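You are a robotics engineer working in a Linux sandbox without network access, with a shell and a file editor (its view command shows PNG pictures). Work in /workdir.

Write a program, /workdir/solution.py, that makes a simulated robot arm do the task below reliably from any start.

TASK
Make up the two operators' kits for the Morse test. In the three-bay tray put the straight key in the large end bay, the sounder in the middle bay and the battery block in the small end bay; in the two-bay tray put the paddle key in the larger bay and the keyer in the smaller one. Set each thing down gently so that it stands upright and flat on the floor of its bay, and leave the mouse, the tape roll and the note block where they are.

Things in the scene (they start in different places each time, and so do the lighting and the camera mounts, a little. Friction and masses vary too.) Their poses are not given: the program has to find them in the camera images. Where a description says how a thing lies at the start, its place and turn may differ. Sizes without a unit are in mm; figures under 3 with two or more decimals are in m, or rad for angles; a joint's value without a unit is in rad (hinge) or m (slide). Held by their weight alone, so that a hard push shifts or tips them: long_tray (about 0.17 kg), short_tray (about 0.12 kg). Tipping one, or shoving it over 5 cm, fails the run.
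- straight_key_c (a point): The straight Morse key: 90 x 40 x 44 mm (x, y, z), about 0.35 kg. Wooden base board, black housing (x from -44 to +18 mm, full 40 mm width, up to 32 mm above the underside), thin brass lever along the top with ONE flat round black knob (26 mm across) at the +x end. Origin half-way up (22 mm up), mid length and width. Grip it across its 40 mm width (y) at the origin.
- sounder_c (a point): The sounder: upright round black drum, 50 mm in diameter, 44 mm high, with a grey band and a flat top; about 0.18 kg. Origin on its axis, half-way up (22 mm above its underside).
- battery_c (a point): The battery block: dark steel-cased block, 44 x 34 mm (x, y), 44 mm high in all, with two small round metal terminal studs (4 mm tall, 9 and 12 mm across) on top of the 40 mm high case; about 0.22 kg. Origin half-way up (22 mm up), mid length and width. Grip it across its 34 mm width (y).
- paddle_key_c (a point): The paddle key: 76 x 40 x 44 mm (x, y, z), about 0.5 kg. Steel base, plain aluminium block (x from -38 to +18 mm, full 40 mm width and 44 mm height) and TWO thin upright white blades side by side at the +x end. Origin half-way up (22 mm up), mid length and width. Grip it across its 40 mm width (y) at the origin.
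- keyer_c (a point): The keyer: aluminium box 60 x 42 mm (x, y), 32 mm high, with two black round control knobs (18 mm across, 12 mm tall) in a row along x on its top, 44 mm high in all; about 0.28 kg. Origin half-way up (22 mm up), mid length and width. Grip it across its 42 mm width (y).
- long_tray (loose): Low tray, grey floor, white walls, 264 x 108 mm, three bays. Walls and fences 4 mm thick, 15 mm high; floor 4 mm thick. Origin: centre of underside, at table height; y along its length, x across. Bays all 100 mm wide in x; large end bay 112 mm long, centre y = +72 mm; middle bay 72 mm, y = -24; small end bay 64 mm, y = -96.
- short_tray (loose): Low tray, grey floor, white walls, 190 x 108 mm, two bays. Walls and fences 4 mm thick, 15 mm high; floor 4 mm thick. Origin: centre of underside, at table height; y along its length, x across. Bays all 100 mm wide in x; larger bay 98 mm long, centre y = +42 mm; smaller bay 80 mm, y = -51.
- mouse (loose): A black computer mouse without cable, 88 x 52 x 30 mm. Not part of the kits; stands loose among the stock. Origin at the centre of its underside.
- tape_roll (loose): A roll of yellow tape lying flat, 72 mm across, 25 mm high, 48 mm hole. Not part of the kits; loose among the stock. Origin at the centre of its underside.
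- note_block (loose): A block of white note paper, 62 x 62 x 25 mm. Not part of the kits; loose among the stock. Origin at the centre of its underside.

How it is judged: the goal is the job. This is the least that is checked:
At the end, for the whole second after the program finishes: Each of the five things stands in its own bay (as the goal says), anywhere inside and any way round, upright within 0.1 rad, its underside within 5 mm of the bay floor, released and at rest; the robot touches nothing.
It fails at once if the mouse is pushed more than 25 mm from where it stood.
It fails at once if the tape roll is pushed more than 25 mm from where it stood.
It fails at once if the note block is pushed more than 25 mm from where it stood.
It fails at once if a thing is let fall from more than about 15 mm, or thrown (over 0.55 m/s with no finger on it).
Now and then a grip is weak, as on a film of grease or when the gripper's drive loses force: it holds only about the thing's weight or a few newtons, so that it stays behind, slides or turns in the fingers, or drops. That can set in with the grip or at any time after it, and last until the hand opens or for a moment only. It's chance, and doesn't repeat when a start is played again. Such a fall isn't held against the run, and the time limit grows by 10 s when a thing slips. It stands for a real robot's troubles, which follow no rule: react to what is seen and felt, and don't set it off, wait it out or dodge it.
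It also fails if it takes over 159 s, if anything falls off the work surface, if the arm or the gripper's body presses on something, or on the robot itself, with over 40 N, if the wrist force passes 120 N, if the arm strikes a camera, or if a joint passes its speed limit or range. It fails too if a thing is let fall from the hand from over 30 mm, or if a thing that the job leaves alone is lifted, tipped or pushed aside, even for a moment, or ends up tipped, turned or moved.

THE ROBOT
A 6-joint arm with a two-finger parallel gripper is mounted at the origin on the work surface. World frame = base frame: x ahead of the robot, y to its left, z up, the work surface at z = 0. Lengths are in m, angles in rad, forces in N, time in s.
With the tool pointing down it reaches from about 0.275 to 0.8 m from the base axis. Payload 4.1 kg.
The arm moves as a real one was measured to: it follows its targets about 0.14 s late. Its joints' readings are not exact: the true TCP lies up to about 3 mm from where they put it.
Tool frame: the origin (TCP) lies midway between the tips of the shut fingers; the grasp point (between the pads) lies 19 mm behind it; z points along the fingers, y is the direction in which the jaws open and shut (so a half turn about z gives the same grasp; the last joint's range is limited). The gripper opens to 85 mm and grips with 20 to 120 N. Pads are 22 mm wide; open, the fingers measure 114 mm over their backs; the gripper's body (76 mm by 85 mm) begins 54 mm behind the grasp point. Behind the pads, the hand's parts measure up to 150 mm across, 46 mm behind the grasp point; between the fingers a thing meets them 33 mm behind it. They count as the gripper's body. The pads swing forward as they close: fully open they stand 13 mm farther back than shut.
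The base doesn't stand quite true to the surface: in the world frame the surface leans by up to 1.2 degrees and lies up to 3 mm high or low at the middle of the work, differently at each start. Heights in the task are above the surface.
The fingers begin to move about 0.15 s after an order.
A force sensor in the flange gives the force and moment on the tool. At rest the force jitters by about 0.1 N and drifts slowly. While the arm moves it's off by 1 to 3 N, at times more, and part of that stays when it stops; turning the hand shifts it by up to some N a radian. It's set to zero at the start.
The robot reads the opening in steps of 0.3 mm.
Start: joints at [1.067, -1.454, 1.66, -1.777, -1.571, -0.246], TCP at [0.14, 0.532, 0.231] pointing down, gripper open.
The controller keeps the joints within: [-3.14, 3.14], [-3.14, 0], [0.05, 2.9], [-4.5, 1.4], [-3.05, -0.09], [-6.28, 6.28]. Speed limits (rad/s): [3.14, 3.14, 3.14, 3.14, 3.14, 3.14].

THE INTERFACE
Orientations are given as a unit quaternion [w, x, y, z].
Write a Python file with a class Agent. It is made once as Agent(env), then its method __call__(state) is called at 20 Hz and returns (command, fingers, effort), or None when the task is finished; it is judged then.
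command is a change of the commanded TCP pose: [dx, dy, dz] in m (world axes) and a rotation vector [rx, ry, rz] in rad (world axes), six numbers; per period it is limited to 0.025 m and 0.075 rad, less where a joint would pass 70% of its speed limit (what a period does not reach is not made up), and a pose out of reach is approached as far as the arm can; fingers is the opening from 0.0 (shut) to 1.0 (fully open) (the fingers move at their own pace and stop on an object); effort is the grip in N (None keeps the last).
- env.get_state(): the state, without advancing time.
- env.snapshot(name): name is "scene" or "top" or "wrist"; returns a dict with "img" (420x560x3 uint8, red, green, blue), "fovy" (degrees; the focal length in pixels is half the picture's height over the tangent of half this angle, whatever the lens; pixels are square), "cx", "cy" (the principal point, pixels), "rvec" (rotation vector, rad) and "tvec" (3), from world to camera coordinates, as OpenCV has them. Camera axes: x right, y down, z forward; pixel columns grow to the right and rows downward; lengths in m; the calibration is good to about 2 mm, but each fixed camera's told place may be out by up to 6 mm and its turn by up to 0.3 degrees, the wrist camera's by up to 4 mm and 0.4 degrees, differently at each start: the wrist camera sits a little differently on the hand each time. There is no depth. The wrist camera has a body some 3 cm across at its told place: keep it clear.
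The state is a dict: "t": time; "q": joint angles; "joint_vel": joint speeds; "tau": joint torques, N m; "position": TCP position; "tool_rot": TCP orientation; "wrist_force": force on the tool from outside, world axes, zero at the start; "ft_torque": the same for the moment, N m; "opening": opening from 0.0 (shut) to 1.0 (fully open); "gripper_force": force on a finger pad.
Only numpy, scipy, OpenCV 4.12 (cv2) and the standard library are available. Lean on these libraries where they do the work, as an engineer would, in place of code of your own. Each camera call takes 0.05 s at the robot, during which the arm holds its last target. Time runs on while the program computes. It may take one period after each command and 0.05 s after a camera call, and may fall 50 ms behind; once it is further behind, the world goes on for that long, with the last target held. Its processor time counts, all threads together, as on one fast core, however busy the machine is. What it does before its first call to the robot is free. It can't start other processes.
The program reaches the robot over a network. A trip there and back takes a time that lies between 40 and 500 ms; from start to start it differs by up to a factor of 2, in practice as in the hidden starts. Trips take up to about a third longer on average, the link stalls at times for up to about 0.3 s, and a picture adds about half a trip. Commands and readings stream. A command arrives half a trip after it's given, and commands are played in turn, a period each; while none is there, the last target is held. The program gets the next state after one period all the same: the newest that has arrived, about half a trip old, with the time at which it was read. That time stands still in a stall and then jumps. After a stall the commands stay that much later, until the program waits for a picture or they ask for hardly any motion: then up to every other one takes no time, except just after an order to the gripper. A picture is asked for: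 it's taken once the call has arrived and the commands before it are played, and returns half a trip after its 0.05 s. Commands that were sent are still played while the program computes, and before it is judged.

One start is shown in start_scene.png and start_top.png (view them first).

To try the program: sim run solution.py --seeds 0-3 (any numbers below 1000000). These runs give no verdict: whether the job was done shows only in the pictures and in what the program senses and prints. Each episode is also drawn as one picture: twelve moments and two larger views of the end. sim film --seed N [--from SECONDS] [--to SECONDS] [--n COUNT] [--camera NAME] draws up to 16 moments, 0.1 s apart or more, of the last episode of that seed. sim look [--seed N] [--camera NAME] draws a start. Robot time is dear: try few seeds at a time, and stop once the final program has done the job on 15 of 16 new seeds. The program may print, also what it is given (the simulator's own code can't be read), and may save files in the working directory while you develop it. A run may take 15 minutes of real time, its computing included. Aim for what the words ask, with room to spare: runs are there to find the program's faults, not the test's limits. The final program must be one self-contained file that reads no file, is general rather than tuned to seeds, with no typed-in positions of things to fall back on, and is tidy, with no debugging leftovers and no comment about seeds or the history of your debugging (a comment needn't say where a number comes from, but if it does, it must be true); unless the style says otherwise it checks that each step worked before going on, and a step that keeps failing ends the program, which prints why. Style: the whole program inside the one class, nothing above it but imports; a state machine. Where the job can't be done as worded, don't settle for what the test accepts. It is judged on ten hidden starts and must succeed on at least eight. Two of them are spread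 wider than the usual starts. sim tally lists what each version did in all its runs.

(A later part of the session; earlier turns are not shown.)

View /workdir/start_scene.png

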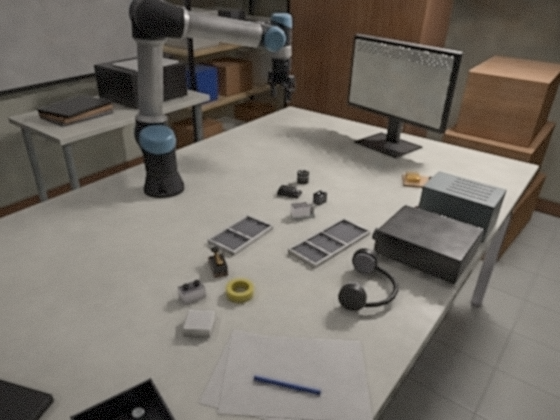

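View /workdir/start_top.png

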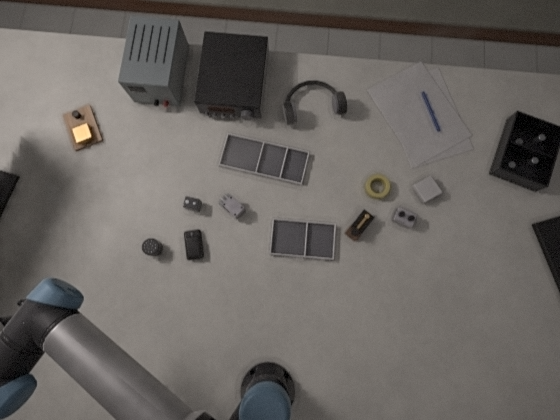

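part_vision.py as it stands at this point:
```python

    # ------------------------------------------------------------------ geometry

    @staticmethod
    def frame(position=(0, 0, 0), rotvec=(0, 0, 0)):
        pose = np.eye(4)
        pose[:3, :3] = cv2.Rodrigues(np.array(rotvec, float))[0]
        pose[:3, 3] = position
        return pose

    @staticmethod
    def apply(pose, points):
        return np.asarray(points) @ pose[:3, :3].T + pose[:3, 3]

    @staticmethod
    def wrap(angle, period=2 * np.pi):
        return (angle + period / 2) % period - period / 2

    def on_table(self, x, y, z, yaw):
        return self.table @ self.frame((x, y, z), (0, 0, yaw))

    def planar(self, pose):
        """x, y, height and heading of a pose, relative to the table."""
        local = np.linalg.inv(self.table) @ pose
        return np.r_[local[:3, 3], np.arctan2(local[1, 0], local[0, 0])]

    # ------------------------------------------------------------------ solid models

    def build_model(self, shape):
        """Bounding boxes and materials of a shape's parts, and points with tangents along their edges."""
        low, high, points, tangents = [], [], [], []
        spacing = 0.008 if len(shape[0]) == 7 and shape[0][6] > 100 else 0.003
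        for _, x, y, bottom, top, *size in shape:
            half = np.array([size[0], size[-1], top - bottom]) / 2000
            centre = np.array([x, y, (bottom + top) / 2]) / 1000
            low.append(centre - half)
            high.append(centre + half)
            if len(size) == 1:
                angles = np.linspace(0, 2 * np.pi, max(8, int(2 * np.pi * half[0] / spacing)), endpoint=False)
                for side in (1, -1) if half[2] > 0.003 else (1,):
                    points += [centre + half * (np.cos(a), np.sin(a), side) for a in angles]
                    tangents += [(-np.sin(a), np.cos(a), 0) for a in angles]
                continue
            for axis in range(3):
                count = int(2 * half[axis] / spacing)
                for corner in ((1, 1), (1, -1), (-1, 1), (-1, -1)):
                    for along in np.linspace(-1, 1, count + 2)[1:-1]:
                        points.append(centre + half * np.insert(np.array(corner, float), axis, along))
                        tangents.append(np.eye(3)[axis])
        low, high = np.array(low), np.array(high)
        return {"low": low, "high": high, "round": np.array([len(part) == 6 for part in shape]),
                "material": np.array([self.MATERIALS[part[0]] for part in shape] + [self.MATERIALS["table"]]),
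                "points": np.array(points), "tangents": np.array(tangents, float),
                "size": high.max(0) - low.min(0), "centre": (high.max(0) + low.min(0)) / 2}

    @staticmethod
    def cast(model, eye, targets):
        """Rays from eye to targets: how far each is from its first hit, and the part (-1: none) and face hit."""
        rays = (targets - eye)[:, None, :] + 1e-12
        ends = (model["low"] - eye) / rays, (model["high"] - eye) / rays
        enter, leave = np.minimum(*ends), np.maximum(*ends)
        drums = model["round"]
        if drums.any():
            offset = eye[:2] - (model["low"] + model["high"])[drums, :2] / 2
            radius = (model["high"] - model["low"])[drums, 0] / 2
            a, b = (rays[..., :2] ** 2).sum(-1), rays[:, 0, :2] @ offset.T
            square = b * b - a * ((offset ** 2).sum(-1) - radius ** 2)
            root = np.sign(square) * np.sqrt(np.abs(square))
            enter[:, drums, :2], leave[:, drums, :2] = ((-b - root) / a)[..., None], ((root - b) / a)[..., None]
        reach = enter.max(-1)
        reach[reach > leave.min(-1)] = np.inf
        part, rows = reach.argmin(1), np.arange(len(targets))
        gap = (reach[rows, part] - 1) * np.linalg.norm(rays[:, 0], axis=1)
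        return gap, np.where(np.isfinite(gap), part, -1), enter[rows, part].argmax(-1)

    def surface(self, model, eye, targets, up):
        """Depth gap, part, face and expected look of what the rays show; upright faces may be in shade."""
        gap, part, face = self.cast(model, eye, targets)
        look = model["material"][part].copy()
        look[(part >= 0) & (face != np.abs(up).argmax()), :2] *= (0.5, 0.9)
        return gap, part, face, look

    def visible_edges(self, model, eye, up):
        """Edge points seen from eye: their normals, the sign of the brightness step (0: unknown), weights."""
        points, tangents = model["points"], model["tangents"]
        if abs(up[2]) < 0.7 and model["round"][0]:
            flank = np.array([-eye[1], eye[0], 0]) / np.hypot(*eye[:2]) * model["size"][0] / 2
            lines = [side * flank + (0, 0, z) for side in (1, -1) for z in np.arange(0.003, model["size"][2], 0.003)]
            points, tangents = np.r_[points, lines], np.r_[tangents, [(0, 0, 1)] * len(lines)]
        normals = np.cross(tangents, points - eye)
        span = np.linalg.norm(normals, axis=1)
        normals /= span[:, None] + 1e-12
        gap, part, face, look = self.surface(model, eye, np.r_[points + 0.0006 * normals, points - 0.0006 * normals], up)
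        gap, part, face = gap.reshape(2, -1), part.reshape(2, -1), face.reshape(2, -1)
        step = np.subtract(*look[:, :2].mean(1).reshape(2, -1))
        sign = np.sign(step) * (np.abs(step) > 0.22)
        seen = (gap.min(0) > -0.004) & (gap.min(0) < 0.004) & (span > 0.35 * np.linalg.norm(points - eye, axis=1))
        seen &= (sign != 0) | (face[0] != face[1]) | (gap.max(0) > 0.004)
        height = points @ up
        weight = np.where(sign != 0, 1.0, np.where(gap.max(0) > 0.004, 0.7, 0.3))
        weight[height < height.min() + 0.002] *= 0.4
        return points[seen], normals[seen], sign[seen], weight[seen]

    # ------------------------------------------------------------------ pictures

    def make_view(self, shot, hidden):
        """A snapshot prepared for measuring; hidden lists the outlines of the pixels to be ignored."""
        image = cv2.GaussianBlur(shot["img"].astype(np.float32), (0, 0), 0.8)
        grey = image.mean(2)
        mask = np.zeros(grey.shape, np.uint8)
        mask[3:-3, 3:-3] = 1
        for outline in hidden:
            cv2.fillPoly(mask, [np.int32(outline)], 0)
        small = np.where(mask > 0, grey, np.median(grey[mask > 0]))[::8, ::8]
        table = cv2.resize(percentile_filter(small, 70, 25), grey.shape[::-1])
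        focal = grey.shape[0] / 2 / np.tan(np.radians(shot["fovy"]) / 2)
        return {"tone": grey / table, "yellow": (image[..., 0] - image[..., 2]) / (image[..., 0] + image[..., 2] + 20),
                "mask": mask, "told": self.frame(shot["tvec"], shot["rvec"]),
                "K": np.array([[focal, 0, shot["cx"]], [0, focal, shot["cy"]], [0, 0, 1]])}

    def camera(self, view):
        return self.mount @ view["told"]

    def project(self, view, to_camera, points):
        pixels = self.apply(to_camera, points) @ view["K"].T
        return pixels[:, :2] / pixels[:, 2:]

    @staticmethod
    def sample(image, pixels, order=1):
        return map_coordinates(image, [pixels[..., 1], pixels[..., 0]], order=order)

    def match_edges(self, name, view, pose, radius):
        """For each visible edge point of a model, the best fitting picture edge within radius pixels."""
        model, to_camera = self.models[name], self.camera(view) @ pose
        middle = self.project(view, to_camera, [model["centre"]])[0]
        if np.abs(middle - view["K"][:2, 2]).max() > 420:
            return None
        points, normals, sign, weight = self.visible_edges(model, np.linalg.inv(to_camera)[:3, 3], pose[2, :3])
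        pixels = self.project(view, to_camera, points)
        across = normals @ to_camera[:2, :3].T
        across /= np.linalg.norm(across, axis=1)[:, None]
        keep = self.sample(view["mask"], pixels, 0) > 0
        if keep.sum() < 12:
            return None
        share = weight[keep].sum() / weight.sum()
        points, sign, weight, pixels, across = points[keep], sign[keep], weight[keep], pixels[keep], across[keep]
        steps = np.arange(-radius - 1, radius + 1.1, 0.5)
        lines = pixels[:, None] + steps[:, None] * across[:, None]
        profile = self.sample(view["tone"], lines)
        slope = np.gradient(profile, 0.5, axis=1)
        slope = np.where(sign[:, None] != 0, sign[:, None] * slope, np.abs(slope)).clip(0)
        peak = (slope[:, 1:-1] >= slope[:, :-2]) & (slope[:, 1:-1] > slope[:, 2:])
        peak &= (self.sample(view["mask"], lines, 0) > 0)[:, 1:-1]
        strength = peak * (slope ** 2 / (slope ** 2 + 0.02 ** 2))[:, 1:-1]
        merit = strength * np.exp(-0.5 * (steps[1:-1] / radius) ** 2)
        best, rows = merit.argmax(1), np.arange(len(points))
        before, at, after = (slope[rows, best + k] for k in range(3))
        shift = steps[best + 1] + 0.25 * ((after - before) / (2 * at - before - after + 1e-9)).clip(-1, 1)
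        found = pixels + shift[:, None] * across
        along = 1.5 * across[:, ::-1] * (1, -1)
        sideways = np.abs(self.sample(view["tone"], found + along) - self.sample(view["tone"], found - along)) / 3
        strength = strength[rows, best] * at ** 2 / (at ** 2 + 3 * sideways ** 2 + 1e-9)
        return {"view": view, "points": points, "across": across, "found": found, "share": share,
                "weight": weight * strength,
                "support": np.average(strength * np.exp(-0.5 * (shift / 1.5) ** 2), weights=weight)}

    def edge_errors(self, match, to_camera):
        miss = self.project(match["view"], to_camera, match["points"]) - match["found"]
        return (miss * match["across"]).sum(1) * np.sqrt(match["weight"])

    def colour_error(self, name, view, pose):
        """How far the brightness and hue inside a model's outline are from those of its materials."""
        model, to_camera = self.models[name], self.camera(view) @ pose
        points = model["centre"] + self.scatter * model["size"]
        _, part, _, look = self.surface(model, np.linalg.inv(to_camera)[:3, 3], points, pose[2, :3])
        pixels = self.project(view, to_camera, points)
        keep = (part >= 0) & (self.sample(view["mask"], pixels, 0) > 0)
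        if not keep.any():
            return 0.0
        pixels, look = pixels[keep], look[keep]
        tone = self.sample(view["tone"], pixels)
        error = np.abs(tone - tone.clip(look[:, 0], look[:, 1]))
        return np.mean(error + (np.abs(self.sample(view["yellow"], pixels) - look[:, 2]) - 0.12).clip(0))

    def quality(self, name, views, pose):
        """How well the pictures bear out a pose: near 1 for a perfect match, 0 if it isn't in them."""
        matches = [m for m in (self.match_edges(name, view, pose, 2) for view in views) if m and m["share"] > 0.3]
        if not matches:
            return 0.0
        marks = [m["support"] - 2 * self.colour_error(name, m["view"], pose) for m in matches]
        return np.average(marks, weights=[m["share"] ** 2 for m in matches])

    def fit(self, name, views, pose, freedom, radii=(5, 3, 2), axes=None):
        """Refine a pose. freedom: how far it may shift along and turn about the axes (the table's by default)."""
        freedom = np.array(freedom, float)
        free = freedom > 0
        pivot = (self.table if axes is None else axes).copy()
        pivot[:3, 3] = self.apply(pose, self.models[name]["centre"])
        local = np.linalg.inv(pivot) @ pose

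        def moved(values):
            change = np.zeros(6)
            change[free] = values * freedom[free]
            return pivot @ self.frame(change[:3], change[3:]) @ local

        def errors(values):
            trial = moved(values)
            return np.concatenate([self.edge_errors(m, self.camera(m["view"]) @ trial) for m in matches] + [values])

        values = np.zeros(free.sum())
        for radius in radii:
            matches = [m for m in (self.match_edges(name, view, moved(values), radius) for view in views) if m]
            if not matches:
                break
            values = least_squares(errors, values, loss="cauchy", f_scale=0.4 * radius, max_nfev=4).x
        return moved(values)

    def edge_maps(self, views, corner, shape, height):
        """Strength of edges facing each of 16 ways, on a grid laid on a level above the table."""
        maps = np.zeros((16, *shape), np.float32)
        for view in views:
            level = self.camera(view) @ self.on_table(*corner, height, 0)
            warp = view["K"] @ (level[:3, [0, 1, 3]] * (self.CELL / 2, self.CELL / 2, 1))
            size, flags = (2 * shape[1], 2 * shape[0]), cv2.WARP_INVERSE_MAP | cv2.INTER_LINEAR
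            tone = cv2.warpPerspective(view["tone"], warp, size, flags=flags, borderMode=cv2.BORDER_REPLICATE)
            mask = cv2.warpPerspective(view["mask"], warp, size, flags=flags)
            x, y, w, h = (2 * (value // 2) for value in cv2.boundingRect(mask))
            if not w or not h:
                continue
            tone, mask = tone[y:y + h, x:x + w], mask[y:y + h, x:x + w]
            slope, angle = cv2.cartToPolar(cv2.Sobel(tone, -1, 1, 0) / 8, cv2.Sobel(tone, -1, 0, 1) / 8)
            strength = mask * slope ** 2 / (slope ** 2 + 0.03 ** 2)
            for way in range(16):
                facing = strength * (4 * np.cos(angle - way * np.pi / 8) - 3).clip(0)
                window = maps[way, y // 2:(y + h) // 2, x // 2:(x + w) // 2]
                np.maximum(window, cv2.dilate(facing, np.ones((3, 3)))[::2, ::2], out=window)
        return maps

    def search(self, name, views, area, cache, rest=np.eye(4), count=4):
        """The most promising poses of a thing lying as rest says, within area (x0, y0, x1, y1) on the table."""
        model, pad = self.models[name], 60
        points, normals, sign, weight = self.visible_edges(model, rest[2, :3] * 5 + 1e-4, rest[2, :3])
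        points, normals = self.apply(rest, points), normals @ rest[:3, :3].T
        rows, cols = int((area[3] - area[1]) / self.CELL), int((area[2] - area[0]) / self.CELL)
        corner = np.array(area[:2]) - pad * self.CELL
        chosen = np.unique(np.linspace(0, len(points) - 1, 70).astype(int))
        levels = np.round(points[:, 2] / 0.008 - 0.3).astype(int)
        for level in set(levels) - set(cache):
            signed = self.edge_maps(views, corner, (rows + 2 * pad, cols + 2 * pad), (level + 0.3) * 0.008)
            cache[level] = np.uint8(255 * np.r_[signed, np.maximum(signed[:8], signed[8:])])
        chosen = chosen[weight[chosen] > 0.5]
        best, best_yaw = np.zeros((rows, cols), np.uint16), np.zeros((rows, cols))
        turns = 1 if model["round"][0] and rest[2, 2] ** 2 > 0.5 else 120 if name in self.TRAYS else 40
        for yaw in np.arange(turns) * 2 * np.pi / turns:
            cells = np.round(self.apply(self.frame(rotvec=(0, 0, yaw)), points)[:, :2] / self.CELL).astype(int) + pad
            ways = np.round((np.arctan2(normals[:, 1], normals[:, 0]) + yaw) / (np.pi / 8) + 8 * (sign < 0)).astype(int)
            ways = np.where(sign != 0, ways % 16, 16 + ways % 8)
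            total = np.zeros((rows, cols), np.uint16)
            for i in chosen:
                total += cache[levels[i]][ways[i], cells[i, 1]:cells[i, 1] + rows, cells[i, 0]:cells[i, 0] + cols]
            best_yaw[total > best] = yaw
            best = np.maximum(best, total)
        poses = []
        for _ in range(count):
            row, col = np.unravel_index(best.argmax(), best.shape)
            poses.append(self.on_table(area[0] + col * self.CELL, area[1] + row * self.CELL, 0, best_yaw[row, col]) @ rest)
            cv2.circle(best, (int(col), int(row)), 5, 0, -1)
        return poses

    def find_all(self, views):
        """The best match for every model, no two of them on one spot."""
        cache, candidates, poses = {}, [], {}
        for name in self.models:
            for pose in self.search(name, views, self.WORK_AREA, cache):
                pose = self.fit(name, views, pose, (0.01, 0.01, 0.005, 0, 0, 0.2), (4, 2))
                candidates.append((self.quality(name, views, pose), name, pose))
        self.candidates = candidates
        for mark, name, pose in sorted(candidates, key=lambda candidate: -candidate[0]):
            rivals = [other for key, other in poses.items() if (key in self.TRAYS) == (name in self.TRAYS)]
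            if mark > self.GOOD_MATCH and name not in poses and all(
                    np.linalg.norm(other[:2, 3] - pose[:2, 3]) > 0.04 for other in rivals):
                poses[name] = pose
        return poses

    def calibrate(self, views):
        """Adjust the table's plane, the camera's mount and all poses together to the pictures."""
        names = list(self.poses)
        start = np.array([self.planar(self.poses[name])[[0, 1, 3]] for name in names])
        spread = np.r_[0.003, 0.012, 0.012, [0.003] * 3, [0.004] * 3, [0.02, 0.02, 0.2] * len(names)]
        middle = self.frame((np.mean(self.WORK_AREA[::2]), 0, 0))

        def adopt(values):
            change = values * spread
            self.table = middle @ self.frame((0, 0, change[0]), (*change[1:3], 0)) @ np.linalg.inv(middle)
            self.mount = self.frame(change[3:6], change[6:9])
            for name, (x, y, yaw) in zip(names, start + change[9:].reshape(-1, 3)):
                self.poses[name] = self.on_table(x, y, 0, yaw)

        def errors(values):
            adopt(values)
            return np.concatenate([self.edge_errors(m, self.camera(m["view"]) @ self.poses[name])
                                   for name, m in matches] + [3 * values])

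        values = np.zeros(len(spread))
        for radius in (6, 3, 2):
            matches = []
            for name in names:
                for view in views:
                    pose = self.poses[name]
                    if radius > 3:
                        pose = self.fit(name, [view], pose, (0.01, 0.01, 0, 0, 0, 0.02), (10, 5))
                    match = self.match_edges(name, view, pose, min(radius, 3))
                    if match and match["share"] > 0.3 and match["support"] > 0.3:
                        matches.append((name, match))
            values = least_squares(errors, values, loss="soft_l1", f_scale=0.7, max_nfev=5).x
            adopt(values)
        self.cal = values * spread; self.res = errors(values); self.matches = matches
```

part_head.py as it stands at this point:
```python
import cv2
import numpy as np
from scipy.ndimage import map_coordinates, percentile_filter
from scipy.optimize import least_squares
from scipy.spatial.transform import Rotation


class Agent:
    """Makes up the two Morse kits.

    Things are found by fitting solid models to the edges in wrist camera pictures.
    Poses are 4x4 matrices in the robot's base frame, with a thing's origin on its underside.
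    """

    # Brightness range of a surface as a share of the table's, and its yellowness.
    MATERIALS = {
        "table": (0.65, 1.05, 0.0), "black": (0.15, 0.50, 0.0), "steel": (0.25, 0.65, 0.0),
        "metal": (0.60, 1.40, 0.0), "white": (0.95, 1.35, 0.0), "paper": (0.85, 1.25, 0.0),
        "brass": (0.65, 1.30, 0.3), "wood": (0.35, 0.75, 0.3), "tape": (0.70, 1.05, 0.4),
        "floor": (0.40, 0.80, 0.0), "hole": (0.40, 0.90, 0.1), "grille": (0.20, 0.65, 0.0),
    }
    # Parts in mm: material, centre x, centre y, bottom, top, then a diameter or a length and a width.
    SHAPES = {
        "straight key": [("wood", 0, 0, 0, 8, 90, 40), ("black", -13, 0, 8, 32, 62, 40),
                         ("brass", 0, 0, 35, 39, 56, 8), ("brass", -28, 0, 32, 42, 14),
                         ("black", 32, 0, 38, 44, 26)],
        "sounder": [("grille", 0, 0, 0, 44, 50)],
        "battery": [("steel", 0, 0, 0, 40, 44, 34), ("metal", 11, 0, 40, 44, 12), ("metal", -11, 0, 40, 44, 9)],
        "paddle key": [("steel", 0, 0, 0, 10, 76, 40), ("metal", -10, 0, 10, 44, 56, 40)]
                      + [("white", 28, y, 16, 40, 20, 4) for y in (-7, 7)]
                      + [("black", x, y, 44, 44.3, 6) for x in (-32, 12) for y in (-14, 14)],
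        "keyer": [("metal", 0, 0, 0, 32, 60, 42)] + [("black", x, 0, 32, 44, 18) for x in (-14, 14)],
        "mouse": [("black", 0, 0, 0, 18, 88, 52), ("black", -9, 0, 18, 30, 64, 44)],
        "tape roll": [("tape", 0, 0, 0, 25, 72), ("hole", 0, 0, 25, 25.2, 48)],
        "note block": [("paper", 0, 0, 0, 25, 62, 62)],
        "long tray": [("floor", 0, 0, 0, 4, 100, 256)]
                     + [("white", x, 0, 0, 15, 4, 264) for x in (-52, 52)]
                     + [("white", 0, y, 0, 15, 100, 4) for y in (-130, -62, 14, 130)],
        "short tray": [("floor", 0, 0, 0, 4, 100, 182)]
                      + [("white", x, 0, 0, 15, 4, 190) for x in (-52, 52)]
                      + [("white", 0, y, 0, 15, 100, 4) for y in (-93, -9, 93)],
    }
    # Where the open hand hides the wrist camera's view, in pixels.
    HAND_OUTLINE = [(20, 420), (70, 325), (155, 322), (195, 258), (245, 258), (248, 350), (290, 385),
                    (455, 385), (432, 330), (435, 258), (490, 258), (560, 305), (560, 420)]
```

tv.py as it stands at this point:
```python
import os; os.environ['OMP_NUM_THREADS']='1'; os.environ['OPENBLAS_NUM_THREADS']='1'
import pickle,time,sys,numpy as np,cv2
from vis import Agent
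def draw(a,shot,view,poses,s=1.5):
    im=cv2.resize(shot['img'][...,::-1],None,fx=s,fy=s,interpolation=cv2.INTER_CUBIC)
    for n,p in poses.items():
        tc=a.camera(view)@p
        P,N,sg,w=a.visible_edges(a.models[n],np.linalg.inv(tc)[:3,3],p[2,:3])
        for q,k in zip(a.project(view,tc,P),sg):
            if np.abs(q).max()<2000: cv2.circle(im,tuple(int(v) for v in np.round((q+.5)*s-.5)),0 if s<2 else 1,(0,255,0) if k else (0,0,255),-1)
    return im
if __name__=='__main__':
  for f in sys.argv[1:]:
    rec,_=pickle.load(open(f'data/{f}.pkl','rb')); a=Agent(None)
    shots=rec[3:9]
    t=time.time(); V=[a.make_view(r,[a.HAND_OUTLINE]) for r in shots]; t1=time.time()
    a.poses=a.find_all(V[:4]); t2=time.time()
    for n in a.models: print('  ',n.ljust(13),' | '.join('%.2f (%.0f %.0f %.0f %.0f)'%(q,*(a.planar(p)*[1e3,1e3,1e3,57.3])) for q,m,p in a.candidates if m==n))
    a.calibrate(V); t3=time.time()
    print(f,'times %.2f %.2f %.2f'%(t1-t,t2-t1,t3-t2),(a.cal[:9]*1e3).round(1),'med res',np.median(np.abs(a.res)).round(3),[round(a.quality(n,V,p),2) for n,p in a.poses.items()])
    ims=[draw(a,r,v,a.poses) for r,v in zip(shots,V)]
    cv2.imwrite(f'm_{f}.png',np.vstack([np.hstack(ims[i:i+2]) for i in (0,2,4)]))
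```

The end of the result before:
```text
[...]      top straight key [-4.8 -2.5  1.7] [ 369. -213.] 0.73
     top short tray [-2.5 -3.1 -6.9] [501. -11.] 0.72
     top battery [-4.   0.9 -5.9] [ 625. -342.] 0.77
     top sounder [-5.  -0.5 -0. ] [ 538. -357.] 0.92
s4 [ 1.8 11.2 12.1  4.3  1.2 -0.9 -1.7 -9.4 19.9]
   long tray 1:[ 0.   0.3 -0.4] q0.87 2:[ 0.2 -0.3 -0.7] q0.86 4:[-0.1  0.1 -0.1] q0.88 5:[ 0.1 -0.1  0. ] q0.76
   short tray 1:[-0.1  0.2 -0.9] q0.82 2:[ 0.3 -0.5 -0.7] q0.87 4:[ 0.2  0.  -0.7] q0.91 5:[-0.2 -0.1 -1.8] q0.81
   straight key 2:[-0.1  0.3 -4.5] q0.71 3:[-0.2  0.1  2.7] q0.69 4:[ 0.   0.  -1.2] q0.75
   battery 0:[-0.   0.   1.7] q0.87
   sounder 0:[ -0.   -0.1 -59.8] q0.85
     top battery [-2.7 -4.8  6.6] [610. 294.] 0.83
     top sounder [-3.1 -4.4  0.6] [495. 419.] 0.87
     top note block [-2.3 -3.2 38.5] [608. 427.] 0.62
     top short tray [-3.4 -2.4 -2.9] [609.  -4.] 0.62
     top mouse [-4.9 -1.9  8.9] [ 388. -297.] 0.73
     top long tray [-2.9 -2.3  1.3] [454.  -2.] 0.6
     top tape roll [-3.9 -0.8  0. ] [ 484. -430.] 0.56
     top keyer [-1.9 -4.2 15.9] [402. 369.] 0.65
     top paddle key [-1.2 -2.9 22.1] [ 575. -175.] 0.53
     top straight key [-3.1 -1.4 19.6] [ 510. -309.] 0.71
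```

```bash
cd /workdir; python3 - <<'E'
s=open('part_vision.py').read()
s=s.replace('loss="cauchy", f_scale=0.4 * radius, max_nfev=4)','loss="cauchy", f_scale=0.4 * radius, x_scale=5, max_nfev=4)')
i=s.index('    def find_all(')
s=s[:i]+'''    def clearest(self, views, pose):
        """The view that shows a spot nearest to the middle of the part of the picture the hand leaves free."""
        return min(views, key=lambda view: np.linalg.norm(
            (self.project(view, self.camera(view), [pose[:3, 3]])[0] - (280, 140)) * (0.3, 1)))

    def find_all(self, views):
        """The best match for every model, no two of them on one spot."""
        cache, candidates, poses = {}, [], {}
        for name in self.models:
            for pose in self.search(name, views, self.WORK_AREA, cache):
                view = [self.clearest(views, pose)]
                pose = self.fit(name, view, pose, (0.01, 0.01, 0.002, 0, 0, 0.2), (7, 4, 2))
                candidates.append((self.quality(name, view, pose), name, pose))
        for mark, name, pose in sorted(candidates, key=lambda candidate: -candidate[0]):
            rivals = [other for key, other in poses.items() if (key in self.TRAYS) == (name in self.TRAYS)]
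            room = 0.09 if name in self.TRAYS else 0.04
            if mark > self.GOOD_MATCH and name not in poses and all(
                    np.linalg.norm(other[:2, 3] - pose[:2, 3]) > room for other in rivals):
                poses[name] = pose
        return poses

    def calibrate(self, views):
        """Adjust the table's plane, the camera's mount and all poses together; returns the typical miss in pixels."""
        names = list(self.poses)
        start = np.array([self.planar(self.poses[name])[[0, 1, 3]] for name in names])
        spread = np.r_[0.003, 0.012, 0.012, [0.003] * 3, 0.004, 0.008, 0.02, [0.02, 0.02, 0.2] * len(names)]
        middle = self.frame((np.mean(self.WORK_AREA[::2]), 0, 0))

        def adopt(values):
            change = values * spread
            self.table = middle @ self.frame((0, 0, change[0]), (*change[1:3], 0)) @ np.linalg.inv(middle)
            self.mount = self.frame(change[3:6], change[6:9])
            for name, (x, y, yaw) in zip(names, start + change[9:].reshape(-1, 3)):
                self.poses[name] = self.on_table(x, y, 0, yaw)

        def errors(values):
            adopt(values)
            return np.concatenate([self.edge_errors(m, self.camera(m["view"]) @ self.poses[name])
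                                   for name, m in matches] + [3 * values])

        # The last view faces the other way, which doubles the mount's error, so it joins in later.
        values = np.zeros(len(spread))
        for used, radii in ((views[:-1], (12, 6, 3)), (views, (12, 6, 3)), (views, ())):
            matches = []
            for name in names:
                for view in used:
                    pose = self.fit(name, [view], self.poses[name], (0.01, 0.01, 0, 0, 0, 0.03), radii)
                    match = self.match_edges(name, view, pose, 2)
                    if match and match["share"] > 0.35 and match["support"] > 0.45:
                        matches.append((name, match))
            values = least_squares(errors, values, loss="soft_l1", x_scale=10, max_nfev=7).x
            adopt(values)
        return np.median(np.abs(errors(values))) if matches else np.inf
'''
open('part_vision.py','w').write(s)
h=open('part_head.py').read()
h=h.replace('import map_coordinates, percentile_filter','import gaussian_filter1d, map_coordinates, percentile_filter').replace('import Rotation','import Rotation, Slerp')
open('part_head.py','w').write(h)
E
cat > part_main.py <<'E'
    # Tray, centre along it and length of each thing's bay.
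    BAYS = {"straight key": ("long tray", 0.072, 0.112), "sounder": ("long tray", -0.024, 0.072),
            "battery": ("long tray", -0.096, 0.064), "paddle key": ("short tray", 0.042, 0.098),
            "keyer": ("short tray", -0.051, 0.080)}
    TRAYS = ("long tray", "short tray")
    BAY_WIDTH, BAY_FLOOR = 0.100, 0.004
    WORK_AREA = (0.25, -0.62, 0.80, 0.62)
    CELL = 0.0025           # grid of the search and of the height map
    GOOD_MATCH = 0.3        # least quality at which a fit is believed
    PERIOD = 0.05
    STROKE = 0.085
    GRIP_FORCE = 70.0
    GRIP_DEPTH = 0.014      # how far the TCP goes past a thing's centre
    HOVER = 0.105           # the TCP looks and travels this far above its gripping height
    HEADROOM = 0.012        # kept below a carried thing
    FAST, CARRY, SLOW, CREEP = 0.35, 0.20, 0.07, 0.010
    TURN_RATE = 1.1
    MAX_TRIES = 5

    def __init__(self, env):
        cv2.setNumThreads(1)
        self.env = env
        self.models = {name: self.build_model(shape) for name, shape in self.SHAPES.items()}
        self.scatter = np.random.default_rng(0).uniform(-0.5, 0.5, (250, 3))
        self.table, self.mount = np.eye(4), np.eye(4)
        self.poses, self.views = {}, []
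        self.placed, self.tries = set(), {}
        self.name = self.grip = self.in_hand = self.reading = self.target = None
        self.fingers = 1.0
        self.states = {"survey": self.survey, "choose": self.choose, "inspect": self.inspect, "grasp": self.grasp,
                       "carry": self.carry, "lower": self.lower, "release": self.release, "verify": self.verify,
                       "relocate": self.relocate, "review": self.review}
        self.state, self.running = "survey", None

    def __call__(self, reading):
        """Runs the state machine. A state yields one command a period and returns the next state's name."""
        self.reading = reading
        if self.target is None:
            self.target = self.tool()
        while self.state in self.states:
            self.running = self.running or self.states[self.state]()
            try:
                return next(self.running)
            except StopIteration as outcome:
                self.state, self.running = outcome.value, None
        return None

    def report(self, message):
        print(f"{self.reading['t']:5.1f} s: {message}")

    def retry(self, why, state):
        """Go to state for another try, unless this has gone wrong too often."""
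        self.tries[self.name] = self.tries.get(self.name, 0) + 1
        about = f"{self.name}: " if self.name else ""
        if self.tries[self.name] > self.MAX_TRIES:
            self.report(f"giving up, {about}{why}")
            return "failed"
        self.report(f"{about}{why}")
        return state

    # ------------------------------------------------------------------ states

    def survey(self):
        """Sweep the wrist camera over the table, find everything and calibrate."""
        self.table, self.mount, views = np.eye(4), np.eye(4), []
        again = self.tries.get(None, 0)
        side = -1 if again % 2 else 1
        for y in side * np.linspace(0.40, -0.52, 5 + again):
            yield from self.move(self.pointing_down(0.55 - 0.2 * y * y, y, 0.32, side * np.pi / 2 + 0.02 * again, 0.17))
            views.append(self.look())
        self.poses = self.find_all(views)
        missing = [name for name in self.models if name not in self.poses]
        if any(name in self.BAYS or name in self.TRAYS for name in missing) or (missing and not again):
            return self.retry("cannot find the " + ", ".join(missing), "survey")
        x, y = np.mean([self.poses[name][:2, 3] for name in self.TRAYS], axis=0)
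        yield from self.move(self.pointing_down(x - side * 0.024, y + side * 0.06, 0.30, -side * (np.pi / 2 - 0.1), 0.17))
        if self.calibrate(views + [self.look()]) > 0.6:
            return self.retry("the pictures do not agree with each other", "survey")
        return "choose"

    def choose(self):
        """Take next the nearest of the things that have the most room for the fingers."""
        waiting = [name for name in self.BAYS if name not in self.placed]
        if not waiting:
            return "review"
        grips = {name: self.plan_grip(name) for name in waiting}
        self.name = max(waiting, key=lambda name: min(grips[name]["room"], 0.008) - 0.002 * np.linalg.norm(
            self.poses[name][:3, 3] - self.target[:3, 3]))
        self.grip = grips[self.name]
        yield self.command()
        return "inspect"

    def inspect(self):
        """Measure the thing from close above."""
        yield from self.travel(self.raised(self.grip["pose"], self.HOVER))
        view = [self.look()]
        pose = self.fit(self.name, view, self.poses[self.name], (0.01, 0.01, 0.001, 0, 0, 0.2), (10, 5, 3, 2))
        if self.quality(self.name, view, pose) < self.GOOD_MATCH:
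            return self.retry("not seen where expected", "relocate")
        self.poses[self.name] = pose
        return "grasp"

    def grasp(self):
        """Reach down around the thing and close on it."""
        self.grip = self.plan_grip(self.name)
        if self.grip is None:
            self.report(f"giving up, {self.name}: it lies in a way from which the hand cannot set it upright")
            return "failed"
        pose = self.grip["pose"]
        self.fingers = self.grip["opening"] / self.STROKE
        yield from self.travel(pose @ self.frame((0, 0, -0.05)), clear=0.0)
        rest = self.reading["wrist_force"]
        if not (yield from self.move(pose, self.SLOW, lambda: np.linalg.norm(self.reading["wrist_force"] - rest) > 9)):
            yield from self.move(pose @ self.frame((0, 0, -0.05)), self.SLOW)
            return self.retry("the fingers met something on the way down", "relocate")
        yield from self.set_fingers(0.0)
        if not self.holding():
            return self.retry("the fingers did not close on it", "release")
        self.in_hand = np.linalg.inv(self.tool()) @ self.poses[self.name]
        self.in_hand[1, 3] -= self.apply(self.in_hand, self.models[self.name]["centre"])[1]
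        return "carry"

    def carry(self):
        """Lift the thing and take it over its bay, no higher than need be."""
        route = self.plan_route()
        for leg, speed in ((route[:1], self.SLOW), (route[1:], self.CARRY)):
            if not (yield from self.move(leg, speed, lambda: not self.holding())):
                return self.lost("slipped out of the fingers")
            if not self.measure_in_hand():
                return self.lost("not seen in the fingers")
        return "lower"

    def lost(self, why):
        self.poses[self.name] = self.tool() @ self.in_hand
        return self.retry(why, "relocate")

    def lower(self):
        """Let the thing down until the floor of its bay takes its weight."""
        goal = self.place_pose()
        above = self.raised(goal, 0.007)
        rest = self.reading["wrist_force"]
        free = yield from self.move([self.raised(goal, 0.02), above], self.SLOW / 2,
                                    lambda: not self.holding() or self.reading["wrist_force"][2] - rest[2] > 8)
        if not self.holding():
            return self.lost("slipped out of the fingers")
        if not free:
            yield from self.move(self.raised(goal, 0.03), self.SLOW)
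            if not self.measure_in_hand():
                return self.lost("not seen in the fingers")
            return self.retry("met something above the floor of its bay", "lower")
        yield from self.touch_down(goal[2, 3] - 0.006)
        return "release"

    def release(self):
        """Open the fingers and back off."""
        if self.holding():
            self.poses[self.name] = self.tool() @ self.in_hand
        yield from self.set_fingers(min(1.0, (self.grip["width"] + 0.016) / self.STROKE))
        back = self.target @ self.frame((0, 0, -0.045))
        yield from self.move(back, 2 * self.SLOW, settle=False)
        self.fingers = 1.0
        yield from self.move(self.raised(back, self.HOVER - 0.045))
        return "verify"

    def verify(self):
        """Check that the thing stands in its bay."""
        yield from self.set_fingers(1.0)
        if not self.seen_in_bay(self.name, [self.look()]):
            return self.retry("does not stand in its bay", "relocate")
        self.placed.add(self.name)
        self.report(f"{self.name}: stands in its bay")
        return "choose"

    def relocate(self):
        self.report("stop")
        yield from self.wait(1.0)
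        self.look()
        yield from self.set_fingers(1.0)
        yield from self.move(self.raised(self.target, 0.1))
        self.look()
        return "failed"

    def review(self):
        """Look over both trays once more."""
        for tray in self.TRAYS:
            x, y, _, yaw = self.planar(self.poses[tray])
            yield from self.travel(self.viewpoint(x, y, 0.22, self.handy_yaw(x, y, [yaw, yaw + np.pi])))
            view = [self.look()]
            for self.name in (name for name in self.BAYS if self.BAYS[name][0] == tray):
                if not self.seen_in_bay(self.name, view):
                    self.placed.discard(self.name)
                    return self.retry("no longer stands in its bay", "relocate")
        self.report("both kits are complete")
        return "done"

    # ------------------------------------------------------------------ checks

    def look(self):
        return self.make_view(self.env.snapshot("wrist"), [self.HAND_OUTLINE])

    def holding(self):
        return abs(self.reading["opening"] * self.STROKE - self.grip["width"]) < 0.006

    def measure_in_hand(self):
        """Update how the thing sits between the pads, where it can only slide and pitch; False if it isn't there."""
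        view, tool = [self.make_view(self.env.snapshot("wrist"), [])], self.tool()
        pose = self.fit(self.name, view, tool @ self.in_hand, (0.005, 0.001, 0.005, 0, 0.1, 0.01), (12, 6, 3), tool)
        self.seen_hand = np.linalg.inv(tool) @ pose, self.quality(self.name, view, pose)
        return True

    def seen_in_bay(self, name, views):
        """Whether the pictures show the thing upright on the floor of its bay and clear of the walls."""
        tray, centre, length = self.BAYS[name]
        pose = self.fit(tray, views, self.poses[tray], (0.003, 0.003, 0, 0, 0, 0.02), (5, 3, 2))
        if self.quality(tray, views, pose) > self.GOOD_MATCH:
            self.poses[tray] = pose
        x, y, _, yaw = self.planar(self.poses[name])
        pose = self.fit(name, views, self.on_table(x, y, self.BAY_FLOOR, yaw), (0.01, 0.01, 0.001, 0, 0, 0.2), (8, 4, 2))
        if self.quality(name, views, pose) < self.GOOD_MATCH:
            return False
        self.poses[name] = pose
        outline = self.apply(np.linalg.inv(self.poses[tray]) @ pose, self.models[name]["points"])[:, :2] - (0, centre)
        return bool((np.abs(outline) < (self.BAY_WIDTH / 2, length / 2)).all())

    # ------------------------------------------------------------------ planning

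    def pointing_down(self, x, y, z, yaw, tilt=0.0):
        return self.on_table(x, y, z, yaw) @ self.frame(rotvec=(0, -tilt, 0)) @ self.frame(rotvec=(np.pi, 0, 0))

    def viewpoint(self, x, y, z, yaw):
        """The tool pose at height z from which the camera looks straight down on x, y."""
        return self.pointing_down(x - 0.056 * np.cos(yaw) + 0.024 * np.sin(yaw),
                                  y - 0.056 * np.sin(yaw) - 0.024 * np.cos(yaw), z, yaw, 0.17)

    def raised(self, pose, height):
        return self.frame(self.table[:3, 2] * height) @ pose

    def turn_cost(self, x, y, yaw):
        """The turn needed to head the tool to yaw at x, y, and more if that winds up the last joint."""
        here = self.planar(self.target)
        turn = self.wrap(yaw - here[3])
        joint = self.reading["q"][5] + np.arctan2(y, x) - np.arctan2(here[1], here[0]) - turn
        return abs(turn) + 5 * max(0.0, abs(joint) - 3.5)

    def handy_yaw(self, x, y, yaws):
        return min(yaws, key=lambda yaw: self.turn_cost(x, y, yaw))

    def cells(self, points):
        """Column and row in the height map of points given relative to the table."""
        return (points[..., :2] - self.WORK_AREA[:2]) / self.CELL + 40

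    def height_map(self, without, only=None):
        """Height above the table of everything known but the named thing."""
        cols, rows = np.int32(self.cells(np.array(self.WORK_AREA[2:]))) + 40
        heights = np.zeros((rows, cols), np.float32)
        solids = []
        for name in set(only or self.poses) - {without}:
            model = self.models[name]
            for low, high, drum in zip(model["low"], model["high"], model["round"]):
                angles = np.arange(16) * np.pi / 8
                ring = np.c_[np.cos(angles), np.sin(angles)] if drum else np.array([(1, 1), (1, -1), (-1, 1), (-1, -1)])
                corners = (low + high) / 2 + (high - low) / 2 * [(x, y, z) for x, y in ring for z in (1, -1)]
                solids.append(self.apply(np.linalg.inv(self.table) @ self.poses[name], corners))
        for corners in sorted(solids, key=lambda corners: corners[:, 2].max()):
            cv2.fillConvexPoly(heights, cv2.convexHull(np.int32(self.cells(corners).round())), float(corners[:, 2].max()))
        return heights

    def widened(self, heights, margin):
        size = 2 * round(margin / self.CELL) + 1
        return cv2.dilate(heights, cv2.getStructuringElement(cv2.MORPH_ELLIPSE, (size, size)))

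    @staticmethod
    def hand_points(opening):
        """Points on the fingers, the linkage, the body and the camera, in the tool frame."""
        fingers = [(x, side * (opening / 2 + y), z) for x in np.linspace(-0.011, 0.011, 5) for side in (1, -1)
                   for y, z in ((0, 0), (0.008, 0), (0.0145, -0.015), (0.0145, -0.04))]
        linkage = [(x, y, -0.065) for x in (-0.02, 0.02) for y in np.linspace(-0.075, 0.075, 11)]
        body = [(x, y, z) for x in (-0.04, 0.04) for y in np.linspace(-0.043, 0.043, 7) for z in (-0.073, -0.1)]
        camera = [(x, y, -0.125) for x in (0.062, 0.102) for y in (-0.044, -0.004)]
        return np.array(fingers + linkage + body + camera)

    def plan_grip(self, name):
        """The tool pose and finger opening that leave the most room around the thing; None if there is none."""
        model, pose = self.models[name], np.linalg.inv(self.table) @ self.poses[name]
        centre, up = self.apply(pose, model["centre"]), pose[:3, 2]
        tipped = up[2] < 0.8
        if model["round"][0]:
            jaws = [(pose[:3, :2] @ (np.cos(a), np.sin(a)), model["size"][0]) for a in np.arange(18) * np.pi / 18]
        else:
            jaws = [(pose[:3, axis], model["size"][axis]) for axis in ((1, 0) if tipped else (1,))]
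        # A thing on its side is gripped half-way to upright, so that the hand leans alike at both ends.
        down = -up - (0, 0, 1) if tipped else -up
        heights = self.height_map(name)
        margins = np.arange(6) * self.CELL
        maps = [self.widened(heights, margin) for margin in margins]
        options = []
        for jaw, width in jaws:
            if up[2] < -0.5 or abs(jaw[2]) > 0.5 or width > self.STROKE - 0.008:
                continue
            for across in (jaw, -jaw):
                tool = np.eye(4)
                tool[:3, :3] = Rotation.align_vectors([across, down], [(0, 1, 0), (0, 0, 1)], [np.inf, 1])[0].as_matrix()
                turn = self.turn_cost(*centre[:2], np.arctan2(tool[1, 0], tool[0, 0]))
                for gap in (0.012, 0.009, 0.006, 0.004):
                    opening = min(width + 2 * gap, self.STROKE)
                    hand = self.hand_points(opening)
                    for shift, depth in [(0, self.GRIP_DEPTH), (0, 0.008), (0, 0.002)] + [
                            (shift, self.GRIP_DEPTH) for shift in (0.007, -0.007) if not model["round"][0]]:
                        tool[:3, 3] = centre + tool[:3, :3] @ (shift, 0, depth)
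                        points = self.apply(tool, hand)
                        free = sum((self.sample(m, self.cells(points), 0) < points[:, 2] - 0.003).all() for m in maps)
                        room = min((free - 1) * self.CELL, gap)
                        merit = room - 0.0005 * turn - 0.4 * (abs(shift) + self.GRIP_DEPTH - depth) - 0.005 * abs(jaw[2])
                        options.append({"pose": self.table @ tool, "width": width, "opening": opening,
                                        "room": room, "merit": merit})
        return max(options, key=lambda option: option["merit"], default=None)

    def place_pose(self):
        """The tool pose that stands the held thing in the middle of its bay, the jaws across the tray."""
        tray, centre, _ = self.BAYS[self.name]
        jaw = self.in_hand[1, :3]
        spots = [self.poses[tray] @ self.frame((0, centre, self.BAY_FLOOR), (0, 0, turn - np.arctan2(jaw[1], jaw[0])))
                 @ np.linalg.inv(self.in_hand) for turn in (0, np.pi)]
        return min(spots, key=lambda spot: self.turn_cost(*self.planar(spot)[[0, 1, 3]]))

    def plan_route(self):
        """Tool poses from straight above here to above the bay: round other things if possible, else over them."""
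        goal, model = self.place_pose(), self.models[self.name]
        ends = np.array([self.planar(pose)[:2] for pose in (self.target, goal)])
        along = np.linspace(0, 1, 50)
        local = Rotation.from_matrix(np.linalg.inv(self.table)[:3, :3] @ np.array([self.target, goal])[:, :3, :3])
        turns = Slerp((0, 1), local)(np.interp(along, (0.1, 0.75), (0, 1))).as_matrix()
        grid = np.stack(np.meshgrid(np.linspace(-0.5, 0.5, 9), np.linspace(-0.5, 0.5, 5), (-0.5, 0.5)), -1)
        load = self.apply(self.in_hand, model["centre"] + grid.reshape(-1, 3) * model["size"])
        swept = np.r_[load, self.hand_points(self.grip["width"])] @ turns.transpose(0, 2, 1)
        heights = self.widened(self.height_map(self.name), 0.010)
        others = self.widened(self.height_map(self.name, set(self.poses) - set(self.TRAYS)), 0.035)
        routes = []
        for first in np.linspace(-0.16, 0.16, 9):
            for second in np.linspace(-0.24, 0.24, 9):
                bends = ends[0] + np.outer((0.3, 0.8), ends[1] - ends[0]) + [(first, 0), (second, 0)]
                if bends[:, 0].min() < min(0.34, ends[:, 0].min()) or bends[:, 0].max() > max(0.66, ends[:, 0].max()):
                    continue
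                path = make_interp_spline((0, 0.3, 0.8, 1), [ends[0], *bends, ends[1]], 1)(along)
                cells = self.cells(swept[..., :2] + path[:, None])
                needed = (self.sample(heights, cells, 0) - swept[..., 2]).max(1) + self.HEADROOM
                steps = np.linalg.norm(np.gradient(path, axis=0), axis=1)
                crowding = self.sample(others, cells[:, :len(load)], 0).mean(1)
                routes.append((steps @ (1 + 60 * (needed - needed.min()) + 200 * crowding), path, needed, steps.cumsum()))
        _, path, needed, distance = min(routes, key=lambda route: route[0])
        needed[0] = max(needed[0], self.planar(self.target)[2] + self.HEADROOM)
        needed[-1] = max(needed[-1], self.planar(goal)[2] + 0.011 + self.HEADROOM)
        level = (needed - 0.7 * (np.abs(distance[:, None] - distance) - 0.015).clip(0)).max(1)
        route = np.tile(np.eye(4), (len(along), 1, 1))
        route[:, :3, :3], route[:, :3, 3] = turns, np.c_[path, level]
        return list(self.table @ route)

    # ------------------------------------------------------------------ motion

    def tool(self):
        return self.frame(self.reading["position"], Rotation.from_quat(self.reading["tool_rot"], scalar_first=True).as_rotvec())

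    @staticmethod
    def difference(pose, goal):
        return np.r_[goal[:3, 3] - pose[:3, 3], Rotation.from_matrix(goal[:3, :3] @ pose[:3, :3].T).as_rotvec()]

    def command(self, pose=None):
        """The command that shifts the arm's target to pose, or holds it."""
        change = np.zeros(6)
        if pose is not None:
            change, self.target = self.difference(self.target, pose), pose
        return change, self.fingers, self.GRIP_FORCE

    def wait(self, seconds):
        until = self.reading["t"] + seconds
        while self.reading["t"] < until:
            yield self.command()

    def settle(self, abort=None):
        """Wait until the arm rests at its target, or has rested elsewhere for long; False if aborted."""
        since = self.reading["t"]
        while True:
            yield self.command()
            if abort and abort():
                return False
            miss = self.difference(self.tool(), self.target)
            if np.abs(self.reading["joint_vel"]).max() > 0.015:
                since = self.reading["t"]
            elif np.linalg.norm(miss[:3]) < 0.0005 and np.linalg.norm(miss[3:]) < 0.003:
                return True
            elif self.reading["t"] - since > 1.0:
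                if np.linalg.norm(miss[:3]) > 0.002 or np.linalg.norm(miss[3:]) > 0.01:
                    self.target = self.tool()
                return True

    def move(self, poses, speed=FAST, abort=None, settle=True):
        """Move smoothly through one or more poses; False if abort() came true on the way."""
        poses = np.array([self.target, *np.reshape(poses, (-1, 4, 4))])
        legs = np.array([self.difference(*pair) for pair in zip(poses, poses[1:])])
        spans = np.maximum(np.linalg.norm(legs[:, :3], axis=1) / speed, np.linalg.norm(legs[:, 3:], axis=1) / self.TURN_RATE)
        knots = np.r_[0, np.cumsum(spans + 1e-4)]
        ease = 2.5 if speed > 2 * self.SLOW else 1.0
        clock = np.arange(-2.5 * ease, knots[-1] / self.PERIOD + 2.5 * ease + 1) * self.PERIOD
        clock = gaussian_filter1d(clock.clip(0, knots[-1]), ease, mode="nearest", truncate=2).clip(0, knots[-1])
        positions = gaussian_filter1d(make_interp_spline(knots, poses[:, :3, 3], 1)(clock), 0.7, 0, mode="nearest")
        turns = Slerp(knots, Rotation.from_matrix(poses[:, :3, :3]))(clock).as_rotvec()
        for pose in [*map(self.frame, positions[1:-1], turns[1:-1]), poses[-1]]:
            yield self.command(pose)
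            if abort and abort():
                return False
        return (yield from self.settle(abort)) if settle else True

    def travel(self, goal, clear=0.09):
        """Move the empty hand to goal, rising first if it is lower than clear."""
        start = self.raised(self.target, max(0.0, clear - self.planar(self.target)[2]))
        yield from self.move([start, goal])
        if np.linalg.norm(self.difference(self.target, goal)) > 1e-6:
            yield from self.move(goal)

    def set_fingers(self, opening):
        """Order an opening and wait until the fingers have reached it or have stopped on something."""
        self.fingers = opening
        start = since = self.reading["t"]
        last = self.reading["opening"]
        while abs(self.reading["opening"] - opening) > 0.025:
            yield self.command()
            now = self.reading["t"]
            if abs(self.reading["opening"] - last) > 0.005:
                last, since = self.reading["opening"], now
            squeezing = opening == 0 and self.reading["gripper_force"] > self.GRIP_FORCE / 2
            if now - since > (0.15 if squeezing else 1.0) or now - start > 3:
                return

    def touch_down(self, lowest):
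        """Creep down until the wrist feels a support, but not below lowest; True if it was felt."""
        rest = self.reading["wrist_force"][2]
        arrived = None
        while self.reading["wrist_force"][2] - rest < 3.0:
            if self.target[2, 3] <= lowest or not self.holding():
                arrived = arrived or self.reading["t"]
                if self.reading["t"] - arrived > 0.5:
                    return False
            # The target never gets far ahead of the last reading, so a stalled link cannot build up force.
            leading = self.reading["position"][2] - self.target[2, 3] > 0.0025
            yield self.command(None if arrived or leading else self.raised(self.target, -self.CREEP * self.PERIOD))
        yield self.command(self.raised(self.target, max(0.0, self.reading["position"][2] - self.target[2, 3] - 0.0003)))
        return True
E
sed -i 's/^from scipy.ndimage/from scipy.interpolate import make_interp_spline\nfrom scipy.ndimage/' part_head.py
cat part_head.py part_main.py part_vision.py > solution.py
cat > devtail.py <<'E'


import pickle, glob, time
_Base = Agent
class Agent(_Base):
    def __init__(s, env):
        s.shots=[]; s.log=[]; s.notes=[]; outer=s
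        class E:
            def snapshot(_, n):
                d=dict(env.snapshot(n)); d.update(state=outer.reading, stage=outer.state, thing=outer.name, table=outer.table.copy(), mount=outer.mount.copy(), poses=dict(outer.poses), in_hand=outer.in_hand, grip=outer.grip)
                outer.shots.append(d); return d
            def get_state(_): return env.get_state()
        super().__init__(E()); s.file='data/r%03d.pkl'%len(glob.glob('data/r*.pkl')); s.prev=None; s.dumped=0
        print(s.file)
    def dump(s): pickle.dump((s.shots,s.log,s.notes),open(s.file,'wb'))
    def quality(s,name,views,pose):
        q=super().quality(name,views,pose); s.notes.append((len(s.shots)-1,s.state,name,q,pose)); return q
    def __call__(s, st):
        c=super().__call__(st)
        s.log.append(dict(st,stage=s.state,thing=s.name,target=s.target.copy(),fingers=s.fingers))
        if c is None or (s.state!=s.prev and s.state in('relocate','choose','grasp')) or st['t']>150 and len(s.log)%40==0: s.dump()
        s.prev=s.state
        return c
E
cat > mk.sh <<'E'
cat solution.py devtail.py > dev.py
E
sh mk.sh
cat > tv.py <<'E'
import os; os.environ['OMP_NUM_THREADS']='1'; os.environ['OPENBLAS_NUM_THREADS']='1'
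import pickle,time,sys,numpy as np,cv2
from solution import Agent
from scipy.spatial.transform import Rotation
np.set_printoptions(suppress=True,linewidth=200)
def draw(a,shot,view,poses,s=1.5):
    im=cv2.resize(shot['img'][...,::-1],None,fx=s,fy=s,interpolation=cv2.INTER_CUBIC)
    for n,p in poses.items():
        tc=a.camera(view)@p
        P,N,sg,w=a.visible_edges(a.models[n],np.linalg.inv(tc)[:3,3],p[2,:3])
        for q,k in zip(a.project(view,tc,P),sg):
            if np.abs(q).max()<2000: cv2.circle(im,tuple(int(v) for v in np.round((q+.5)*s-.5)),1,(0,255,0) if k else (0,0,255),-1)
    return im
if __name__=='__main__':
  for f in sys.argv[1:]:
    rec,_=pickle.load(open(f'data/{f}.pkl','rb')); a=Agent(None)
    shots=rec[3:7]+rec[8:9]
    t=time.time(); V=[a.make_view(r,[a.HAND_OUTLINE]) for r in shots]; t1=time.time()
    a.poses=a.find_all(V[:4]); t2=time.time()
    r=a.calibrate(V); t3=time.time()
    print(f,'times %.2f %.2f %.2f'%(t1-t,t2-t1,t3-t2),(a.difference(np.eye(4),a.mount)*1e3).round(1),(a.difference(np.eye(4),a.table)*1e3).round(1),'res',r.round(3),{n[:6]:round(float(a.quality(n,V,p)),2) for n,p in a.poses.items()})
    a.target=a.pointing_down(.5,0,.3,0); a.reading={'q':np.zeros(6)}
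    for n in a.BAYS:
        if n not in a.poses: continue
        t=time.time(); g=a.plan_grip(n); t1=time.time(); a.name=n; a.grip=g; a.target=g['pose']; a.in_hand=np.linalg.inv(g['pose'])@a.poses[n]; R=a.plan_route()
        print('   ',n,g['room'],g['opening'],'%.2f %.2f'%(t1-t,time.time()-t1),[int(a.planar(p)[2]*1e3-8) for p in R[::3]])
E
python3 tv.py s0 s1 s2 s3 s4
```

```text
s0 times 0.15 1.73 0.99 [ 1.9  2.   3.  -2.1 -2.6 27.7] [ 0.   0.  -3.9 16.3 -4.9  0. ] res 0.307 {'sounde': 0.84, 'short ': 0.81, 'long t': 0.81, 'note b': 0.73, 'batter': 0.73, 'paddle': 0.68, 'straig': 0.67, 'keyer': 0.59, 'tape r': 0.65, 'mouse': 0.51}
    straight key 0.012 0.064 0.01 0.04 [12, 12, 12, 12, 12, 12, 12, 12, 12, 26, 26, 26, 26, 26, 26, 26, 27]
    sounder 0.012 0.07400000000000001 0.07 0.03 [11, 11, 12, 11, 11, 11, 11, 11, 12, 11, 11, 26, 26, 26, 26, 26, 26]
    battery 0.012 0.058 0.01 0.02 [12, 12, 12, 12, 12, 26, 26, 26, 26, 25, 26, 26, 26, 26, 26, 26, 27]
    paddle key 0.012 0.064 0.01 0.03 [12, 12, 12, 12, 12, 12, 12, 17, 27, 27, 27, 27, 27, 27, 27, 27, 27]
    keyer 0.012 0.066 0.01 0.03 [12, 11, 12, 12, 11, 11, 11, 12, 11, 11, 11, 18, 18, 22, 26, 20, 26]
s1 times 0.15 2.61 1.07 [ 0.4  0.9  3.3  0.4 -4.3 22.5] [  0.2   0.1 -14.5  12.4 -24.7   0. ] res 0.318 {'note b': 0.9, 'batter': 0.87, 'sounde': 0.82, 'short ': 0.78, 'paddle': 0.8, 'long t': 0.78, 'straig': 0.77, 'keyer': 0.67, 'tape r': 0.68, 'mouse': 0.53}
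    straight key 0.012 0.064 0.01 0.04 [12, 12, 12, 12, 26, 26, 26, 26, 26, 26, 18, 26, 26, 26, 26, 26, 27]
    sounder 0.012 0.07400000000000001 0.07 0.03 [12, 12, 12, 32, 37, 37, 37, 37, 37, 20, 12, 26, 26, 26, 26, 26, 27]
    battery 0.012 0.058 0.01 0.03 [12, 12, 12, 12, 12, 12, 12, 12, 12, 12, 12, 12, 12, 12, 26, 26, 27]
    paddle key 0.012 0.064 0.01 0.03 [12, 12, 12, 12, 12, 12, 12, 12, 12, 12, 12, 21, 27, 27, 27, 27, 27]
    keyer 0.012 0.066 0.01 0.04 [12, 40, 56, 56, 55, 39, 26, 26, 26, 11, 12, 26, 26, 26, 26, 26, 26]
s2 times 0.14 1.56 0.82 [ 1.2 -0.8  1.6 -2.  -4.1 19. ] [ 0.   0.  -0.  -4.   4.7  0. ] res 0.314 {'long t': 0.88, 'sounde': 0.86, 'short ': 0.82, 'batter': 0.84, 'note b': 0.68, 'paddle': 0.74, 'mouse': 0.64, 'tape r': 0.62, 'straig': 0.66}
    straight key 0.012 0.064 0.01 0.04 [11, 17, 24, 26, 26, 26, 26, 26, 26, 26, 26, 26, 26, 26, 26, 26, 26]
    sounder 0.012 0.07400000000000001 0.07 0.03 [11, 11, 11, 11, 11, 11, 11, 11, 11, 11, 11, 11, 17, 26, 26, 26, 26]
    battery 0.012 0.058 0.01 0.03 [11, 11, 11, 11, 11, 11, 11, 11, 20, 26, 26, 20, 26, 26, 26, 26, 26]
    paddle key 0.012 0.064 0.01 0.03 [12, 24, 30, 12, 12, 12, 12, 15, 27, 27, 27, 27, 27, 27, 27, 27, 27]
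s3 times 0.12 1.59 0.87 [ 0.7 -0.2  2.6  5.1 -0.4 25.4] [ 0.   0.  -3.3 17.9 -0.2  0. ] res 0.345 {'sounde': 0.88, 'short ': 0.86, 'batter': 0.83, 'note b': 0.85, 'long t': 0.8, 'paddle': 0.79, 'straig': 0.76, 'mouse': 0.52, 'keyer': 0.67, 'tape r': 0.66}
    straight key 0.012 0.064 0.01 0.04 [11, 11, 11, 11, 24, 26, 26, 26, 26, 26, 26, 26, 26, 26, 26, 26, 26]
    sounder 0.012 0.07400000000000001 0.07 0.03 [11, 11, 11, 11, 11, 11, 15, 26, 26, 26, 26, 26, 26, 26, 26, 26, 26]
    battery 0.012 0.058 0.01 0.02 [11, 11, 11, 11, 11, 13, 20, 26, 26, 26, 26, 26, 26, 26, 26, 26, 26]
    paddle key 0.012 0.064 0.01 0.03 [12, 12, 12, 29, 30, 30, 30, 30, 25, 12, 12, 27, 27, 27, 27, 27, 27]
    keyer 0.01 0.066 0.01 0.03 [11, 11, 11, 11, 11, 11, 11, 11, 11, 11, 11, 11, 26, 26, 26, 26, 26]
s4 times 0.14 1.72 0.97 [ 0.6  1.9 -0.7 -0.3 -1.4 21.4] [ 0.  -0.   7.  11.3 11.4  0. ] res 0.33 {'batter': 0.87, 'sounde': 0.84, 'short ': 0.83, 'long t': 0.8, 'note b': 0.81, 'mouse': 0.64, 'paddle': 0.72, 'straig': 0.7, 'tape r': 0.63, 'keyer': 0.6}
    straight key 0.012 0.064 0.01 0.04 [11, 11, 11, 11, 14, 26, 26, 26, 26, 26, 26, 26, 26, 26, 26, 26, 26]
    sounder 0.012 0.07400000000000001 0.07 0.04 [11, 11, 11, 11, 11, 11, 11, 11, 11, 26, 26, 26, 26, 26, 26, 26, 26]
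    battery 0.012 0.058 0.01 0.03 [11, 11, 11, 11, 11, 11, 25, 26, 26, 26, 26, 26, 26, 26, 26, 26, 27]
    paddle key 0.012 0.064 0.01 0.03 [19, 27, 27, 27, 27, 27, 27, 27, 27, 27, 27, 27, 27, 27, 27, 27, 27]
    keyer 0.012 0.066 0.01 0.03 [11, 11, 11, 11, 11, 11, 11, 11, 11, 26, 26, 26, 26, 26, 26, 26, 26]
```

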